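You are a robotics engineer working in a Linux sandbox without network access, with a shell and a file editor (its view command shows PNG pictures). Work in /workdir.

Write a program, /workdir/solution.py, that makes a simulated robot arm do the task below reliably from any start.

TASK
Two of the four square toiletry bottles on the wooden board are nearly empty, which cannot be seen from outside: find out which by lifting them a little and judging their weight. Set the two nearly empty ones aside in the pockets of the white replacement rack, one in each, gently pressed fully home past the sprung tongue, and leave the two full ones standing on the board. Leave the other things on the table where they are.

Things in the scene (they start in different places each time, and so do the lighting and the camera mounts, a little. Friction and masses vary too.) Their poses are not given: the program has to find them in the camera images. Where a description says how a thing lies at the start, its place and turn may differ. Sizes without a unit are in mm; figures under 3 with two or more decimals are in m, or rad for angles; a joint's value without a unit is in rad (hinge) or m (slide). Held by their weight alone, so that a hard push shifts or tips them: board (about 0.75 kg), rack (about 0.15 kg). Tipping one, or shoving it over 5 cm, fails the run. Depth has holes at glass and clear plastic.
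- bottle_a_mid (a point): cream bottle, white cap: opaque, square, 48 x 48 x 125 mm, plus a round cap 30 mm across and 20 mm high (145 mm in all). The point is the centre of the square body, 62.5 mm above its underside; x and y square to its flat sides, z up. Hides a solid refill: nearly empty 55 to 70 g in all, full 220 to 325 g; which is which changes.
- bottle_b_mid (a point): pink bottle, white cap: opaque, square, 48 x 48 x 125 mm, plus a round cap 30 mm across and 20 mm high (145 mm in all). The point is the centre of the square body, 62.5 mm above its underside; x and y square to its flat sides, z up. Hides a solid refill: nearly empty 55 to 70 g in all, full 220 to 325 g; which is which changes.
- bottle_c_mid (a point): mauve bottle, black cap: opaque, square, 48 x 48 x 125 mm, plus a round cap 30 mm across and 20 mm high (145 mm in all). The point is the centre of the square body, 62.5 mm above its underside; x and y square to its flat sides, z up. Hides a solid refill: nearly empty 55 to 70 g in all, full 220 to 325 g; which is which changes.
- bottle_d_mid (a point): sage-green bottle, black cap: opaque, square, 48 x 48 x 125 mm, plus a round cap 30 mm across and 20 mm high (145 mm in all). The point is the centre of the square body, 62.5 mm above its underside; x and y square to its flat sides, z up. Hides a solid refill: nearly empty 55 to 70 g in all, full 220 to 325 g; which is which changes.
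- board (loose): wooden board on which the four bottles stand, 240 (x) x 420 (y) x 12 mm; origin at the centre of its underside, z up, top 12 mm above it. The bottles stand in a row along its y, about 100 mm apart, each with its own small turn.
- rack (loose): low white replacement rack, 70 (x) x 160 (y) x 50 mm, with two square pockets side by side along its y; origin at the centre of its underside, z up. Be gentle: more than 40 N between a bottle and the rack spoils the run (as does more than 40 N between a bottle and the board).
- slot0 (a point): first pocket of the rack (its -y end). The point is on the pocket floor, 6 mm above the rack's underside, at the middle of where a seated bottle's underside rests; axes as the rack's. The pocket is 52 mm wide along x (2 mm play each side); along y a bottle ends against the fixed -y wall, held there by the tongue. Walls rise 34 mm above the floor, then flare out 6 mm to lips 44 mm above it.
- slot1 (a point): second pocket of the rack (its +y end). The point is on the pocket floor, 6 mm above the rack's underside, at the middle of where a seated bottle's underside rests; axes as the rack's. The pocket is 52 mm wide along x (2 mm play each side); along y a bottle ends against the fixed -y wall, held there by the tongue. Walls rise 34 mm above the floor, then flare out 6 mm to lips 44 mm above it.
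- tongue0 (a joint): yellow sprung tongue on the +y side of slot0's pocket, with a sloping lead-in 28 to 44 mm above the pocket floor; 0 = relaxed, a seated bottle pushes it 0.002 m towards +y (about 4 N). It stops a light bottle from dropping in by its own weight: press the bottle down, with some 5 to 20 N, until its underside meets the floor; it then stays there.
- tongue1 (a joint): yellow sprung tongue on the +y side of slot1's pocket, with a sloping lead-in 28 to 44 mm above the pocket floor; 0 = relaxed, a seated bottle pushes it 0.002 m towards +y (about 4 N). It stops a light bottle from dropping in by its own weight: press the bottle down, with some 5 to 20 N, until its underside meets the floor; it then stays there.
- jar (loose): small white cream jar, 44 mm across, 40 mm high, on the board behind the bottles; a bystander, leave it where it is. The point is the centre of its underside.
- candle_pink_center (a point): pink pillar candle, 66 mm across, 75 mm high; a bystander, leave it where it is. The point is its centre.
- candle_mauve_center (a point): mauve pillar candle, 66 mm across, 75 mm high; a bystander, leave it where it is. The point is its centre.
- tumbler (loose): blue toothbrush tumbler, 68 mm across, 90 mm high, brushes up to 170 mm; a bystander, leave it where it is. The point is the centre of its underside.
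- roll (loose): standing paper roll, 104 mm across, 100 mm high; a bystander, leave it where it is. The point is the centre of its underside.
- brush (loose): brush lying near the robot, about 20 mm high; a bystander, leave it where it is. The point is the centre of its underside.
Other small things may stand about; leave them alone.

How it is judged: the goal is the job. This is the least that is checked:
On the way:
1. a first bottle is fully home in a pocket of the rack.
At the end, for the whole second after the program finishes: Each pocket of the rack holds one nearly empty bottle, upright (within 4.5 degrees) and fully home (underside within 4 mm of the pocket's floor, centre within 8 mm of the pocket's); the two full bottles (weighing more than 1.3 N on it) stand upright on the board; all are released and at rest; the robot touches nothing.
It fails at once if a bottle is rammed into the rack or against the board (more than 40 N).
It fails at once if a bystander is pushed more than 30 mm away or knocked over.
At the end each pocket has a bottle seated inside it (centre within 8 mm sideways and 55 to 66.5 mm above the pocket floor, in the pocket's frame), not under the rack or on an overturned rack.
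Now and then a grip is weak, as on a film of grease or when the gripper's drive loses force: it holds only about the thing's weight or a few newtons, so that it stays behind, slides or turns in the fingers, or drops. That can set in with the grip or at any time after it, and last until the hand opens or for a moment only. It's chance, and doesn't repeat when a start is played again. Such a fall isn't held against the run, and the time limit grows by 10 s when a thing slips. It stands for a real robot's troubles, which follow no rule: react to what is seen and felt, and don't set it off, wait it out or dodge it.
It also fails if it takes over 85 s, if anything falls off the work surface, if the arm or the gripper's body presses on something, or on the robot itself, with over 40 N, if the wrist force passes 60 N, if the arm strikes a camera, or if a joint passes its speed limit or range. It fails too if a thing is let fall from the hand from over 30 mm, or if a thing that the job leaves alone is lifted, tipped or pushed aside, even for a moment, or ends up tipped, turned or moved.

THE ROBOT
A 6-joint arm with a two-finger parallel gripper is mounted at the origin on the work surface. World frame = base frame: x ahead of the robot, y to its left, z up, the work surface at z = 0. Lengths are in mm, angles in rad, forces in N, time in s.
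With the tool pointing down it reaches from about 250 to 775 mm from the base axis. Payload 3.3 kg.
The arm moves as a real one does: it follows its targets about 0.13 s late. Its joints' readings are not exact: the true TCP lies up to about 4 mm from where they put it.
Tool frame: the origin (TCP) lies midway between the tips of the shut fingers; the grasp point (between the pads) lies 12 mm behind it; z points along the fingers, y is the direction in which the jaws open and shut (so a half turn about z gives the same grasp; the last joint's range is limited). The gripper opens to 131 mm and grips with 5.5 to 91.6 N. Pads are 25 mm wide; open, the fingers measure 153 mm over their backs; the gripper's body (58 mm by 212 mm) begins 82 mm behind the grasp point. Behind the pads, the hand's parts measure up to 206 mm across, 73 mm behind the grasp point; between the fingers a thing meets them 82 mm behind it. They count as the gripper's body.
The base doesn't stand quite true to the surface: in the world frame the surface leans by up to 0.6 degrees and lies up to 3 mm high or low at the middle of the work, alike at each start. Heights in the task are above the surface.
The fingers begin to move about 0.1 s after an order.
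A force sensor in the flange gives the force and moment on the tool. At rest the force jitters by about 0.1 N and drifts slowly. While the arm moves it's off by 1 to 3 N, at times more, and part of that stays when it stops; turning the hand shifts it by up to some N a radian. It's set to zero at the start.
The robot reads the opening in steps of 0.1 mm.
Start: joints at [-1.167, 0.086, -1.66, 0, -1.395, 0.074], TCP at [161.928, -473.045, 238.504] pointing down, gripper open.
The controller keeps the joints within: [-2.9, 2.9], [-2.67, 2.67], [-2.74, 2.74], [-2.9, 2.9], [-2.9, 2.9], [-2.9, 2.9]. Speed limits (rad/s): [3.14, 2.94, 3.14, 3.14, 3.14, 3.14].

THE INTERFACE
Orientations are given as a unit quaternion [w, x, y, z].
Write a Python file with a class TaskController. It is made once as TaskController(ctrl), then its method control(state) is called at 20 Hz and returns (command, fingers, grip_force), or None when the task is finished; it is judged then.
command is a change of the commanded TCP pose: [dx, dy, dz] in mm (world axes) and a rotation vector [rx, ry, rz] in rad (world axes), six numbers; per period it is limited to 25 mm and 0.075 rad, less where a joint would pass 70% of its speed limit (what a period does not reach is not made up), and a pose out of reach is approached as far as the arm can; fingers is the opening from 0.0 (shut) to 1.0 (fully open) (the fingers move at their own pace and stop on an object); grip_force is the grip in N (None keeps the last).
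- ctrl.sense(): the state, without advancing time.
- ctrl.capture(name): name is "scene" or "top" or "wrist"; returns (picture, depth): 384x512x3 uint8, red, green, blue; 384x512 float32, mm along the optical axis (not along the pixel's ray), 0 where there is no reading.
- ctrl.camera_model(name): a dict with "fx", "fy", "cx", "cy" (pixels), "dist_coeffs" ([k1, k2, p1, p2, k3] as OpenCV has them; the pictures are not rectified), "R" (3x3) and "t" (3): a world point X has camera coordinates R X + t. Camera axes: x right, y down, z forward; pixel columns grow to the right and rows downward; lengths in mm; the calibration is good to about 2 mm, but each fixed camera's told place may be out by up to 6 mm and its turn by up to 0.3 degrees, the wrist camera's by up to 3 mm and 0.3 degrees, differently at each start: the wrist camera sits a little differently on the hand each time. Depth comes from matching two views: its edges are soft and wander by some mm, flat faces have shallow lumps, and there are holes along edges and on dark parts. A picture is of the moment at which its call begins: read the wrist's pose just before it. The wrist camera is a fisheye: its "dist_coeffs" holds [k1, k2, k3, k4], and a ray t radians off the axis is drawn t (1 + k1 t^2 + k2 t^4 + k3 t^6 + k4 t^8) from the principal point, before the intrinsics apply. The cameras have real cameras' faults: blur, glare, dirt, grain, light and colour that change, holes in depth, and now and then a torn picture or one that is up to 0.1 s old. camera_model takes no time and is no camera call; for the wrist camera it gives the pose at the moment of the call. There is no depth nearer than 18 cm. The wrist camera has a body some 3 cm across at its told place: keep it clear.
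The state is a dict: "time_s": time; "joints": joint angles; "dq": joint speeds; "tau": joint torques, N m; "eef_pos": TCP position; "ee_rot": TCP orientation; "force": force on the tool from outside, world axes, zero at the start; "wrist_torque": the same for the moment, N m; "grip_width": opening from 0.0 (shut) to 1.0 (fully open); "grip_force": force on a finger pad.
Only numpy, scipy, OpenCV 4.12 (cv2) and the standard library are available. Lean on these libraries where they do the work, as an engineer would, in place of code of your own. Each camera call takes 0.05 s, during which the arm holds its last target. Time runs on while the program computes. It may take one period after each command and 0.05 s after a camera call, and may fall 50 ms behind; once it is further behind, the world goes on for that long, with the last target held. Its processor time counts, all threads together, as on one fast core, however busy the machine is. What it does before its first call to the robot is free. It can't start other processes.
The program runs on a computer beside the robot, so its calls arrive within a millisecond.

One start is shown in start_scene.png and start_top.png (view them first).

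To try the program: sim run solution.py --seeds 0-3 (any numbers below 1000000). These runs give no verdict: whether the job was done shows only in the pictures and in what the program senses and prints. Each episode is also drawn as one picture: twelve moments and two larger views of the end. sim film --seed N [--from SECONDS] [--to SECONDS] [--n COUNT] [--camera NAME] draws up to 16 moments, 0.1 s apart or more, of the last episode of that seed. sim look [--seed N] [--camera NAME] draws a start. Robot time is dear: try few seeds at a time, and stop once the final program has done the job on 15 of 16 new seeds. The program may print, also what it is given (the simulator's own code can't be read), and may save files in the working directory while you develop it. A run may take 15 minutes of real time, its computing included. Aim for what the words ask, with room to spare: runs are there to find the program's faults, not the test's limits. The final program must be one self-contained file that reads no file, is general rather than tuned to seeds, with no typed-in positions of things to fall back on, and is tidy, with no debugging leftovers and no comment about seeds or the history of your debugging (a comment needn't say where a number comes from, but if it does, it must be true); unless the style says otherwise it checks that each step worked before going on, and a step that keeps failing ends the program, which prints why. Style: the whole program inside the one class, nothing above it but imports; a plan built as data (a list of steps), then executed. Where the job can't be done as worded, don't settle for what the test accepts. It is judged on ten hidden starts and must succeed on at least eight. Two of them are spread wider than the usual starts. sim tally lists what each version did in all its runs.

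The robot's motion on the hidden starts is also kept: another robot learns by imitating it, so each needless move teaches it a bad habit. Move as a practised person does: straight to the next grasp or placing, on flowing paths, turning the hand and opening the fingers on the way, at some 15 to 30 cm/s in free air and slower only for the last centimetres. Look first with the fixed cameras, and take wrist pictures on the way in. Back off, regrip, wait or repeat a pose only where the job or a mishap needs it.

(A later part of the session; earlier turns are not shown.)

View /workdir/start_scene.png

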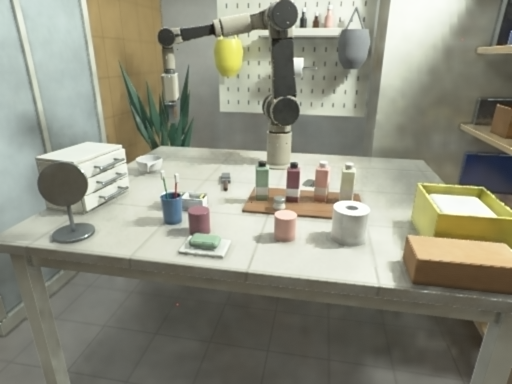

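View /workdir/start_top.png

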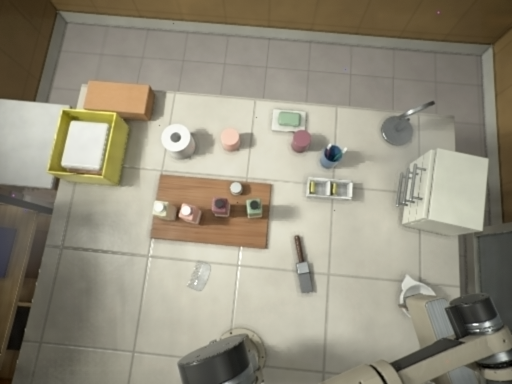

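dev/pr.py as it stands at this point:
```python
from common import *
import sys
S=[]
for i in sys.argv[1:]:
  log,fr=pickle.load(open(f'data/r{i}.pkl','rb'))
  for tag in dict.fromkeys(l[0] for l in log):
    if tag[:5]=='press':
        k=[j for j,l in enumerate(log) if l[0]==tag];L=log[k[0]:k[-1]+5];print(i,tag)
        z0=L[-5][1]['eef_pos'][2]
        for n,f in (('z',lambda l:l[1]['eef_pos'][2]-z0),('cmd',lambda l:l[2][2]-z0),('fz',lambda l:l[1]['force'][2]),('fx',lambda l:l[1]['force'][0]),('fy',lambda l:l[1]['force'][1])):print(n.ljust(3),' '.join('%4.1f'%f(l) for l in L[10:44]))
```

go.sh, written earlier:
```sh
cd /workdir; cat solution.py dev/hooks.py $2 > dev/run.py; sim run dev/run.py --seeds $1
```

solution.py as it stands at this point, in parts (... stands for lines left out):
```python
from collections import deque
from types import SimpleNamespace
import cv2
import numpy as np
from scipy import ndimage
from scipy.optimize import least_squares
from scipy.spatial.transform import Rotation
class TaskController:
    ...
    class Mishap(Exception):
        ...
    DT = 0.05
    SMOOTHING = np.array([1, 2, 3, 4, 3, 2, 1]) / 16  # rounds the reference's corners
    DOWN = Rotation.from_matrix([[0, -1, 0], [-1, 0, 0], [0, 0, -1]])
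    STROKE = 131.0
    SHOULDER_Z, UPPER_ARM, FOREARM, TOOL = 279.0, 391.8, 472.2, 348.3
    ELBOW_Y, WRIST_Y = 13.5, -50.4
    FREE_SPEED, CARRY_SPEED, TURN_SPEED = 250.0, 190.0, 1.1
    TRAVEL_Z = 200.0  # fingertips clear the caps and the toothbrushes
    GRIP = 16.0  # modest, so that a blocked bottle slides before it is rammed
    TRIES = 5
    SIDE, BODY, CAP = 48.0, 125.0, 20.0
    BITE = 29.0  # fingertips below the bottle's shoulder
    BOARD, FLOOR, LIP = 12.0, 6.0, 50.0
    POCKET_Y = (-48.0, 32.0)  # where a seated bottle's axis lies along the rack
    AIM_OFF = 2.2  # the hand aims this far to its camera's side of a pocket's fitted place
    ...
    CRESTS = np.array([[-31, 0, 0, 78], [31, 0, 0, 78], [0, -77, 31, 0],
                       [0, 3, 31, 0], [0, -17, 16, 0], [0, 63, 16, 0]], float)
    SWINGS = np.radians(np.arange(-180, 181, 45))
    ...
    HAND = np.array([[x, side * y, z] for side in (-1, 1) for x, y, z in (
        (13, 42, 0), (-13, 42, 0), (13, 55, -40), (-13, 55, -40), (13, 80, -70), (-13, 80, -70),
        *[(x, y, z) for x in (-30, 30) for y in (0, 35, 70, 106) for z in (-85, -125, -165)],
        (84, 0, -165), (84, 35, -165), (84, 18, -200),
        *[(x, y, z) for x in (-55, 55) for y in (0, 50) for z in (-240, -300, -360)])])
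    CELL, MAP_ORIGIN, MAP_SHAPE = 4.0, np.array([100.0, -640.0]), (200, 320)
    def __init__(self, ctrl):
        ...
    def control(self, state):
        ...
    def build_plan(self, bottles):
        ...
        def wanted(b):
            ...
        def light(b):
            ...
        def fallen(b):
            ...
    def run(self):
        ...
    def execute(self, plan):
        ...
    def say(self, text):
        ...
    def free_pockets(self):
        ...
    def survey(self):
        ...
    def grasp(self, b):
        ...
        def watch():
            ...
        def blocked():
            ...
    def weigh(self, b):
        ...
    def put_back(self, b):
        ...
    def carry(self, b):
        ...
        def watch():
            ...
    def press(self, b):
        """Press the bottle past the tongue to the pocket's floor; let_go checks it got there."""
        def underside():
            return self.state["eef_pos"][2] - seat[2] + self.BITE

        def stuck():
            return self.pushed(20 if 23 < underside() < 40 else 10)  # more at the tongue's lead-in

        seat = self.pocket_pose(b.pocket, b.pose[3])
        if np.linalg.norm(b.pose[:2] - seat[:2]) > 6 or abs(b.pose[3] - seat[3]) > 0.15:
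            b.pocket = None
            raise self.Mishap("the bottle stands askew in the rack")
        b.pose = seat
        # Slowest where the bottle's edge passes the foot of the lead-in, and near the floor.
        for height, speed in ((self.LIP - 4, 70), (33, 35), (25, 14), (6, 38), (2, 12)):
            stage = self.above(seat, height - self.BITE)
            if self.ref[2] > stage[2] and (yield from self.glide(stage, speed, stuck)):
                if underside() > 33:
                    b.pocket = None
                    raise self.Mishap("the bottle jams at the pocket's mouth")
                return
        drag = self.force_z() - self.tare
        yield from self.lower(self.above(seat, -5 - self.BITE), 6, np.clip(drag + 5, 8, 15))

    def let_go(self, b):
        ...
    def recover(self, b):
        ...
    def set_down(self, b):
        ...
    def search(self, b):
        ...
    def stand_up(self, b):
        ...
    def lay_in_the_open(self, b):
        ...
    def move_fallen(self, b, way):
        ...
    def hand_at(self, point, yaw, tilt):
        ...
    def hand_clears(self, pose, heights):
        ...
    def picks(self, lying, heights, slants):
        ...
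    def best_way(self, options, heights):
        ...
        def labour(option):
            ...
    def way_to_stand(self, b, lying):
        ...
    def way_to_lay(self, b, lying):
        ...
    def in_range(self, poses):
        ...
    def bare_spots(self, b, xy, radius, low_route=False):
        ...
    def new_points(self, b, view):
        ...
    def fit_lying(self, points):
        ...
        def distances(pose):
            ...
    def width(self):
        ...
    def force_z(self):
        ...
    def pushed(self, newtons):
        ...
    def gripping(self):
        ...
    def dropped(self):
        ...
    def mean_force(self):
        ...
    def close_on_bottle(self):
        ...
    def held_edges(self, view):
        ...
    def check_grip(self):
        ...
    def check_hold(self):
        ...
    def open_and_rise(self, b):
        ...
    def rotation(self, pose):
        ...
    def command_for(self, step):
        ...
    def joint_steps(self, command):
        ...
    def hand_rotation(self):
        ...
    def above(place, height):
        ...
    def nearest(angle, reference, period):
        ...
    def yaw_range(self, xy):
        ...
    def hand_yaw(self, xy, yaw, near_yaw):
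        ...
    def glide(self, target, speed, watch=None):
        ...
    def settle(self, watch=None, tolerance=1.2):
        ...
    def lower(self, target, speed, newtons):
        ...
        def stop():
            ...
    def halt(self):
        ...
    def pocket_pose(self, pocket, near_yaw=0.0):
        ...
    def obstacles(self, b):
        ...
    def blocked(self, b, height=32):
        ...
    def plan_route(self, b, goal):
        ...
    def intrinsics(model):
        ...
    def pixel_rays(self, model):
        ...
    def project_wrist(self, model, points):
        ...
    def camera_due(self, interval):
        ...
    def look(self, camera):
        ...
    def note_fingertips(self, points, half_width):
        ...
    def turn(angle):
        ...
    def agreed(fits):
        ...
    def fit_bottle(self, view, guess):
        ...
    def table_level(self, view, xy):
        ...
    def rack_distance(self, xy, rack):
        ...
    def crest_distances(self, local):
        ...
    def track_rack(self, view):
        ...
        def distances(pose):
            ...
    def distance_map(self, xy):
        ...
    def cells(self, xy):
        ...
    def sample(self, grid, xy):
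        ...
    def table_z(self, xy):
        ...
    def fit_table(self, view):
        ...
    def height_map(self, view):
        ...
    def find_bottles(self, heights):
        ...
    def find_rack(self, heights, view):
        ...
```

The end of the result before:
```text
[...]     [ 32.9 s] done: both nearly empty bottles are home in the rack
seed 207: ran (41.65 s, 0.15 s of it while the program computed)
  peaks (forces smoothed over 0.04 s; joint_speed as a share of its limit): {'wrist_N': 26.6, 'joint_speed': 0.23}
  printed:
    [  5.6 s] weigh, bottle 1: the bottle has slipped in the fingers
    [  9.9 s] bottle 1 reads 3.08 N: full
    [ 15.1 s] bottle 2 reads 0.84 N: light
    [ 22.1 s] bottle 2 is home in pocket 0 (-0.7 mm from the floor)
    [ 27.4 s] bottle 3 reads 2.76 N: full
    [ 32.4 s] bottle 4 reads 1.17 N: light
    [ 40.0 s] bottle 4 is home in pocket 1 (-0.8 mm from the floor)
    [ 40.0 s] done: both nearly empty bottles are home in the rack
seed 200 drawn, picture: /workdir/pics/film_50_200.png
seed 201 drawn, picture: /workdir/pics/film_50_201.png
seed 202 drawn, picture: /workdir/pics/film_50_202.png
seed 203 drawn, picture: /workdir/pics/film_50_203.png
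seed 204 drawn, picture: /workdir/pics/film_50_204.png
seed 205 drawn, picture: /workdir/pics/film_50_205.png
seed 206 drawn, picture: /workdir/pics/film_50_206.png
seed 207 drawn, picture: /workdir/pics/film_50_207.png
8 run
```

```bash
cd /workdir; sh dev/go.sh 207,204 | grep -E "id|peaks|left|pressed" | tee /tmp/o; sed -i 's/L\[10:44\]/L[14:50]/' dev/pr.py; python3 dev/pr.py $(grep -E '^ +id' /tmp/o | awk '{print $2}') | grep -v fx
```

```text
  peaks (forces smoothed over 0.04 s; joint_speed as a share of its limit): {'wrist_N': 10.36, 'joint_speed': 0.23}
    id 01644
    [  7.0 s]   left at [0.29 0.17] dz=-0.3 h=11.0 dyaw=-0.8
    [ 16.8 s]   pressed dz=-0.9 F=8.3
    [ 17.6 s]   left at [ 0.12 -0.45] dz=-1.4 h=5.3 dyaw=-1.2
    [ 24.5 s]   left at [-0.38 -0.12] dz=-0.4 h=11.3 dyaw=-1.4
    [ 35.3 s]   pressed dz=-3.6 F=8.0
    [ 36.2 s]   left at [ 0.23 -1.21] dz=-1.0 h=5.1 dyaw=-1.0
  peaks (forces smoothed over 0.04 s; joint_speed as a share of its limit): {'wrist_N': 11.47, 'joint_speed': 0.23}
    id 12679
    [  7.4 s]   left at [0.12 0.63] dz=-0.1 h=12.2 dyaw=-0.5
    [ 12.5 s]   left at [0.34 0.85] dz=-0.1 h=11.9 dyaw=-1.4
    [ 22.1 s]   pressed dz=0.0 F=8.6
    [ 22.9 s]   left at [ 0.08 -0.48] dz=-0.2 h=6.2 dyaw=-0.8
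    [ 34.5 s]   pressed dz=0.9 F=10.5
    [ 35.3 s]   left at [ 0.29 -2.27] dz=0.4 h=6.2 dyaw=3.9
01644 press2
z   38.9 37.3 35.9 34.7 33.7 32.8 32.0 31.3 30.7 30.1 29.8 29.3 28.6 27.7 26.7 25.0 23.0 20.7 18.6 16.5 14.6 12.7 10.9  9.4  8.1  7.0  6.2  5.5  4.9  4.4  3.9  3.5  3.1  2.7  2.4  2.1
cmd 33.4 32.5 31.8 31.1 30.4 29.7 29.0 28.3 27.5 26.6 25.6 24.2 22.6 20.9 19.0 17.1 15.2 13.3 11.4  9.7  8.2  7.0  6.1  5.3  4.7  4.1  3.6  3.1  2.7  2.3  2.0  1.7  1.4  1.1  0.8  0.5
fz  -0.7 -0.3 -0.3 -0.6 -0.2 -0.7 -0.5 -0.2  0.4  3.5  5.8  6.2  6.5  6.2  1.2  2.8  2.8  2.5  2.0  2.5  2.4  2.0  1.7  2.2  2.3  2.1  2.0  2.2  2.4  2.0  2.3  2.2  2.0  1.9  1.9  2.0
fy  -0.6 -0.2  0.2 -0.3 -0.9 -0.3 -0.2 -0.1 -0.8 -1.3 -1.7 -1.3 -1.4 -0.7  2.1  0.2 -0.0 -1.2 -1.3 -1.6 -2.3 -2.2 -2.5 -2.6 -2.7 -2.1 -2.1 -2.4 -2.0 -2.2 -2.1 -1.9 -2.3 -2.1 -2.3 -2.0
01644 press4
z   41.6 40.0 38.6 37.4 36.4 35.5 34.8 34.2 33.5 32.9 32.1 31.3 30.4 29.6 28.6 27.4 26.0 23.9 21.6 19.3 17.3 15.3 13.6 12.0 10.8  9.7  8.9  8.2  7.7  7.1  6.6  6.2  5.8  5.4  5.1  4.8
cmd 36.1 35.2 34.5 33.8 33.1 32.4 31.7 31.0 30.2 29.4 28.3 27.0 25.4 23.6 21.7 19.8 17.9 16.0 14.2 12.5 11.0  9.7  8.8  8.1  7.4  6.9  6.3  5.8  5.4  5.1  4.7  4.4  4.1  3.8  3.5  3.2
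fz  -0.8 -1.1 -0.1 -0.3 -0.8 -0.3  0.8  1.5  1.6  1.4  1.7  1.3  3.3  5.2  6.1 12.3  3.1  2.9  2.6  1.8  2.1  2.2  1.3  1.9  2.0  2.2  2.7  2.5  2.7  2.7  2.2  2.5  2.3  2.4  2.1  2.2
fy  -0.8 -0.4 -0.5 -0.2 -0.5 -0.6 -0.8 -1.2 -1.1 -1.1 -1.0 -0.9 -1.4 -1.0 -0.9 -2.3 -0.5 -0.1 -0.7 -1.7 -1.6 -1.9 -2.1 -2.0 -1.9 -2.2 -2.3 -2.6 -2.7 -2.7 -2.3 -2.1 -2.5 -2.3 -2.2 -2.3
12679 press3
z   37.8 36.2 34.8 33.6 32.6 31.9 31.4 30.9 30.3 29.6 28.8 28.1 27.4 26.8 25.3 23.4 21.3 19.2 17.3 15.3 13.4 11.6  9.9  8.3  7.1  6.0  5.2  4.5  3.9  3.4  2.9  2.5  2.1  1.7  1.4  1.1
cmd 32.4 31.5 30.8 30.1 29.4 28.7 28.0 27.3 26.5 25.6 24.5 23.2 21.6 19.8 17.9 16.0 14.1 12.2 10.3  8.6  7.2  6.0  5.1  4.4  3.7  3.2  2.6  2.1  1.7  1.4  1.1  0.8  0.5  0.2 -0.1 -0.4
fz  -0.1 -0.2 -0.5 -0.4  0.7  2.5  5.3  5.8  5.6  6.0  6.6  6.4 11.5  4.0  3.1  2.1  2.2  2.0  2.0  3.0  2.4  2.5  2.3  2.3  2.2  2.3  2.2  2.1  2.4  2.3  2.8  2.3  2.1  2.5  2.7  2.4
fy  -0.3 -0.6 -0.8 -0.8 -0.9 -1.3 -2.2 -1.8 -1.7 -1.8 -1.7 -1.7 -3.0 -1.9 -0.4 -0.2 -0.9 -0.3 -0.5 -0.6 -0.9 -1.8 -1.7 -1.8 -1.3 -2.0 -1.6 -1.8 -1.8 -1.8 -1.5 -1.3 -1.1 -2.0 -1.9 -1.9
12679 press4
z   38.6 36.9 35.4 34.0 32.9 32.0 31.2 30.6 30.0 29.4 28.7 28.0 27.5 26.6 25.2 23.5 21.8 20.1 18.2 16.4 14.5 12.6 10.8  9.0  7.5  6.2  5.2  4.4  3.7  3.2  2.6  2.1  1.7  1.3  0.9  0.6
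cmd 32.6 31.6 30.7 29.9 29.2 28.5 27.8 27.1 26.4 25.7 24.8 23.7 22.3 20.7 18.9 17.0 15.1 13.2 11.3  9.5  7.8  6.3  5.2  4.2  3.5  2.9  2.3  1.8  1.3  0.9  0.5  0.2 -0.1 -0.4 -0.7 -1.0
fz  -0.4 -0.5  0.1 -0.3  1.0  1.9  2.1  3.0  4.8  5.6  5.9  6.7  9.5  4.4  2.5  2.2  2.1  2.4  2.3  1.9  2.0  2.2  2.0  1.4  2.3  2.6  2.2  2.9  2.8  2.7  2.3  2.7  2.3  2.4  2.0  2.3
fy  -0.3 -0.7 -0.6 -0.2 -0.8 -1.4 -2.3 -2.2 -2.2 -2.2 -2.0 -2.3 -2.5 -2.0 -0.4 -1.4 -0.7 -1.1 -1.8 -1.6 -1.3 -2.2 -2.6 -2.0 -2.0 -1.8 -1.5 -2.2 -2.2 -1.5 -1.5 -1.8 -1.7 -2.1 -2.0 -1.8
```

```bash
cd /workdir; sed -i 's/L\[14:50\]/L[-30:]/' dev/pr.py; python3 dev/pr.py 01644 | grep -v f[xy]; python3 - <<'E'
import pickle,numpy as np
log=pickle.load(open('data/r01644.pkl','rb'))[0]
print([round(l[1]['grip_force']) for l in log if l[0]=='press4'])
E
```

```text
01644 press2
z   14.6 12.7 10.9  9.4  8.1  7.0  6.2  5.5  4.9  4.4  3.9  3.5  3.1  2.7  2.4  2.1  1.8  1.5  1.1  0.8  0.5  0.2 -0.0 -0.0 -0.0  0.0 -0.0 -0.0 -0.0 -0.3
cmd  8.2  7.0  6.1  5.3  4.7  4.1  3.6  3.1  2.7  2.3  2.0  1.7  1.4  1.1  0.8  0.5  0.2 -0.1 -0.4 -0.7 -1.0 -1.3 -1.6 -0.5 -0.5 -0.5 -0.5 -0.5 -0.5 -0.5
fz   2.4  2.0  1.7  2.2  2.3  2.1  2.0  2.2  2.4  2.0  2.3  2.2  2.0  1.9  1.9  2.0  2.1  2.2  1.9  2.3  2.2  2.2  6.8  7.7  8.3  8.0  8.0  8.2  7.8  1.0
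01644 press4
z    7.1  6.6  6.2  5.8  5.4  5.1  4.8  4.4  4.2  3.9  3.5  3.2  2.9  2.6  2.3  2.0  1.7  1.4  1.1  0.8  0.5  0.2 -0.0  0.0  0.0  0.0  0.0  0.0  0.0 -0.2
cmd  5.1  4.7  4.4  4.1  3.8  3.5  3.2  2.9  2.6  2.3  2.0  1.7  1.4  1.1  0.8  0.5  0.2 -0.1 -0.4 -0.7 -0.9 -1.1 -1.3 -0.5 -0.5 -0.5 -0.5 -0.5 -0.5 -0.5
fz   2.7  2.2  2.5  2.3  2.4  2.1  2.2  2.1  2.6  2.5  1.6  1.8  1.8  2.2  2.0  2.2  2.1  2.4  2.5  2.3  2.2  2.1  7.5  8.1  8.1  8.2  8.0  8.2  8.4  0.8
[13, 13, 13, 13, 13, 13, 13, 13, 13, 13, 13, 13, 13, 13, 13, 13, 13, 13, 13, 13, 13, 13, 13, 13, 13, 13, 16, 16, 16, 16, 16, 16, 16, 16, 16, 16, 16, 16, 16, 16, 16, 16, 16, 16, 16, 16, 16, 16, 16, 16, 16, 16, 16, 16, 16, 16, 16, 16, 16, 16, 16, 16, 16, 16, 16, 16, 16, 16, 16]
```

```bash
cd /workdir; cat > dev/mu.py <<'E'

_B2=TaskController
class TaskController(_B2):
    def run(s):
        yield from s.survey(); b=s.bottles[0]; yield from s.grasp(b); F=[]
        def w():
            F.append((round(float(s.force_z()-s.tare),1),round(float(s.state['eef_pos'][2]-b.pose[2]+29),1))); return s.pushed(30)
        yield from s.glide(s.above(b.pose,-39),5,w); print(F[::3],F[-1],s.state['grip_force'])
        yield from s.open_and_rise(b)
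E
sh dev/go.sh 207,3,6 dev/mu.py | grep -v grasped; cp /dev/null /tmp/o
```

```text
seed 207: ran (8.45 s, 0.1 s of it while the program computed)
  peaks (forces smoothed over 0.04 s; joint_speed as a share of its limit): {'wrist_N': 3.24, 'joint_speed': 0.23}
  printed:
    id 01644
    [(1.1, 0.6), (0.7, 0.5), (0.7, 0.2), (0.0, -0.5), (0.6, -1.2), (0.7, -2.0), (0.8, -2.7), (0.7, -3.5), (0.6, -4.2), (0.3, -5.0), (0.5, -5.7), (0.2, -6.5), (0.8, -7.2), (0.6, -8.0)] (0.6, -8.0) 5.871258080005646
seed 3: ran (8.67 s, 0.12 s of it while the program computed)
  peaks (forces smoothed over 0.04 s; joint_speed as a share of its limit): {'wrist_N': 25.02, 'joint_speed': 0.21}
  printed:
    id 34085
    [(0.4, 0.5), (0.1, 0.5), (1.1, 0.5), (7.9, 0.5), (12.7, 0.4), (19.7, 0.4), (22.6, 0.3), (24.5, 0.1), (23.2, -0.6), (23.5, -1.4), (23.9, -2.1), (24.0, -2.9), (24.5, -3.6), (24.2, -4.4)] (24.2, -4.4) 16.00697100162506
seed 6: ran (9.15 s, 0.15 s of it while the program computed)
  peaks (forces smoothed over 0.04 s; joint_speed as a share of its limit): {'wrist_N': 24.55, 'joint_speed': 0.25}
  printed:
    id 22958
    [(0.2, 0.6), (0.2, 0.6), (2.7, 0.5), (8.3, 0.5), (12.4, 0.5), (15.4, 0.5), (18.6, 0.4), (22.9, 0.3), (23.0, 0.0), (22.7, -1.0), (22.8, -1.7), (22.3, -2.5), (22.4, -3.2), (22.5, -4.0)] (22.5, -4.0) 16.020992249250412
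seed 3 drawn, picture: /workdir/pics/film_55_3.png
seed 6 drawn, picture: /workdir/pics/film_55_6.png
seed 207 drawn, picture: /workdir/pics/film_55_207.png
3 run
```

```bash
cd /workdir; sed -i 's/(33, 35), (25, 14), (6, 38)/(31, 35), (22, 12), (6, 38)/' solution.py; grep -n "22, 12" solution.py; md5sum solution.py; sim run solution.py --seeds 300-307
```

```text
298:        for height, speed in ((self.LIP - 4, 70), (31, 35), (22, 12), (6, 38), (2, 12)):
0320b77a4b07d01af1303ee75f8b3c20  solution.py
seed 300: ran (32.52 s, 0.12 s of it while the program computed)
  peaks (forces smoothed over 0.04 s; joint_speed as a share of its limit): {'wrist_N': 9.72, 'joint_speed': 0.29}
  printed:
    [  5.7 s] bottle 1 reads 1.23 N: light
    [ 12.6 s] bottle 1 is home in pocket 0 (-0.0 mm from the floor)
    [ 17.8 s] bottle 2 reads 2.99 N: full
    [ 22.7 s] bottle 3 reads 1.07 N: light
    [ 30.8 s] bottle 3 is home in pocket 1 (-0.0 mm from the floor)
    [ 30.8 s] done: both nearly empty bottles are home in the rack
seed 301: ran (43.05 s)
  peaks (forces smoothed over 0.04 s; joint_speed as a share of its limit): {'wrist_N': 10.72, 'joint_speed': 0.23}
  printed:
    [  5.5 s] weigh, bottle 1: the grip has gone slack
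    [ 10.3 s] bottle 1 reads 3.65 N: full
    [ 15.2 s] bottle 2 reads 3.92 N: full
    [ 20.2 s] bottle 3 reads 1.16 N: light
    [ 28.1 s] bottle 3 is home in pocket 0 (+0.4 mm from the floor)
    [ 33.7 s] bottle 4 reads 1.06 N: light
    [ 41.4 s] bottle 4 is home in pocket 1 (+0.3 mm from the floor)
    [ 41.4 s] done: both nearly empty bottles are home in the rack
seed 302: ran (25.24 s, 0.14 s of it while the program computed)
  peaks (forces smoothed over 0.04 s; joint_speed as a share of its limit): {'wrist_N': 11.06, 'joint_speed': 0.24}
  printed:
    [  5.7 s] bottle 1 reads 1.10 N: light
    [ 12.2 s] bottle 1 is home in pocket 0 (-0.2 mm from the floor)
    [ 17.0 s] bottle 2 reads 1.12 N: light
    [ 23.5 s] bottle 2 is home in pocket 1 (-0.1 mm from the floor)
    [ 23.5 s] done: both nearly empty bottles are home in the rack
seed 303: ran (35.47 s, 0.12 s of it while the program computed)
  peaks (forces smoothed over 0.04 s; joint_speed as a share of its limit): {'wrist_N': 13.01, 'joint_speed': 0.29}
  printed:
    [  5.2 s] bottle 1 reads 1.30 N: light
    [ 11.4 s] bottle 1 is home in pocket 0 (-0.8 mm from the floor)
    [ 16.1 s] bottle 2 reads 3.44 N: full
    [ 21.1 s] bottle 3 reads 2.92 N: full
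    [ 26.0 s] bottle 4 reads 0.37 N: light
    [ 33.8 s] bottle 4 is home in pocket 1 (-0.5 mm from the floor)
    [ 33.8 s] done: both nearly empty bottles are home in the rack
seed 304: ran (35.42 s, 0.07 s of it while the program computed)
  peaks (forces smoothed over 0.04 s; joint_speed as a share of its limit): {'wrist_N': 10.69, 'joint_speed': 0.28}
  printed:
    [  5.3 s] bottle 1 reads 2.97 N: full
    [ 10.1 s] bottle 2 reads 3.13 N: full
    [ 15.1 s] bottle 3 reads 1.29 N: light
    [ 21.8 s] bottle 3 is home in pocket 0 (+0.2 mm from the floor)
    [ 26.9 s] bottle 4 reads 1.14 N: light
    [ 33.5 s] bottle 4 is home in pocket 1 (+0.3 mm from the floor)
    [ 33.5 s] done: both nearly empty bottles are home in the rack
seed 305: ran (47.17 s, 0.07 s of it while the program computed)
  peaks (forces smoothed over 0.04 s; joint_speed as a share of its limit): {'wrist_N': 19.83, 'joint_speed': 0.33}
  printed:
    [  5.3 s] bottle 1 reads 3.03 N: full
    [ 10.3 s] weigh, bottle 2: the grip has gone slack
    [ 15.1 s] bottle 2 reads 3.17 N: full
    [ 20.0 s] bottle 3 reads 0.96 N: light
    [ 27.8 s] bottle 3 is home in pocket 0 (-0.0 mm from the floor)
    [ 33.4 s] weigh, bottle 4: the bottle has slipped in the fingers
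    [ 37.9 s] bottle 4 reads 0.90 N: light
    [ 45.5 s] bottle 4 is home in pocket 1 (-0.4 mm from the floor)
    [ 45.5 s] done: both nearly empty bottles are home in the rack
seed 306: ran (30.97 s, 0.12 s of it while the program computed)
  peaks (forces smoothed over 0.04 s; joint_speed as a share of its limit): {'wrist_N': 13.48, 'joint_speed': 0.28}
  printed:
    [  5.4 s] bottle 1 reads 3.29 N: full
    [ 10.4 s] bottle 2 reads 1.24 N: light
    [ 17.5 s] bottle 2 is home in pocket 0 (-0.9 mm from the floor)
    [ 22.8 s] bottle 3 reads 0.87 N: light
    [ 29.3 s] bottle 3 is home in pocket 1 (-0.9 mm from the floor)
    [ 29.3 s] done: both nearly empty bottles are home in the rack
seed 307: ran (29.02 s, 0.12 s of it while the program computed)
  peaks (forces smoothed over 0.04 s; joint_speed as a share of its limit): {'wrist_N': 9.66, 'joint_speed': 0.3}
  printed:
    [  5.3 s] bottle 1 reads 0.89 N: light
    [ 11.2 s] bottle 1 is home in pocket 0 (-0.3 mm from the floor)
    [ 15.7 s] bottle 2 reads 3.29 N: full
    [ 20.6 s] bottle 3 reads 0.94 N: light
    [ 27.3 s] bottle 3 is home in pocket 1 (-0.4 mm from the floor)
    [ 27.3 s] done: both nearly empty bottles are home in the rack
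seed 300 drawn, picture: /workdir/pics/film_63_300.png
seed 301 drawn, picture: /workdir/pics/film_63_301.png
seed 302 drawn, picture: /workdir/pics/film_63_302.png
seed 303 drawn, picture: /workdir/pics/film_63_303.png
seed 304 drawn, picture: /workdir/pics/film_63_304.png
seed 305 drawn, picture: /workdir/pics/film_63_305.png
seed 306 drawn, picture: /workdir/pics/film_63_306.png
seed 307 drawn, picture: /workdir/pics/film_63_307.png
8 run
```

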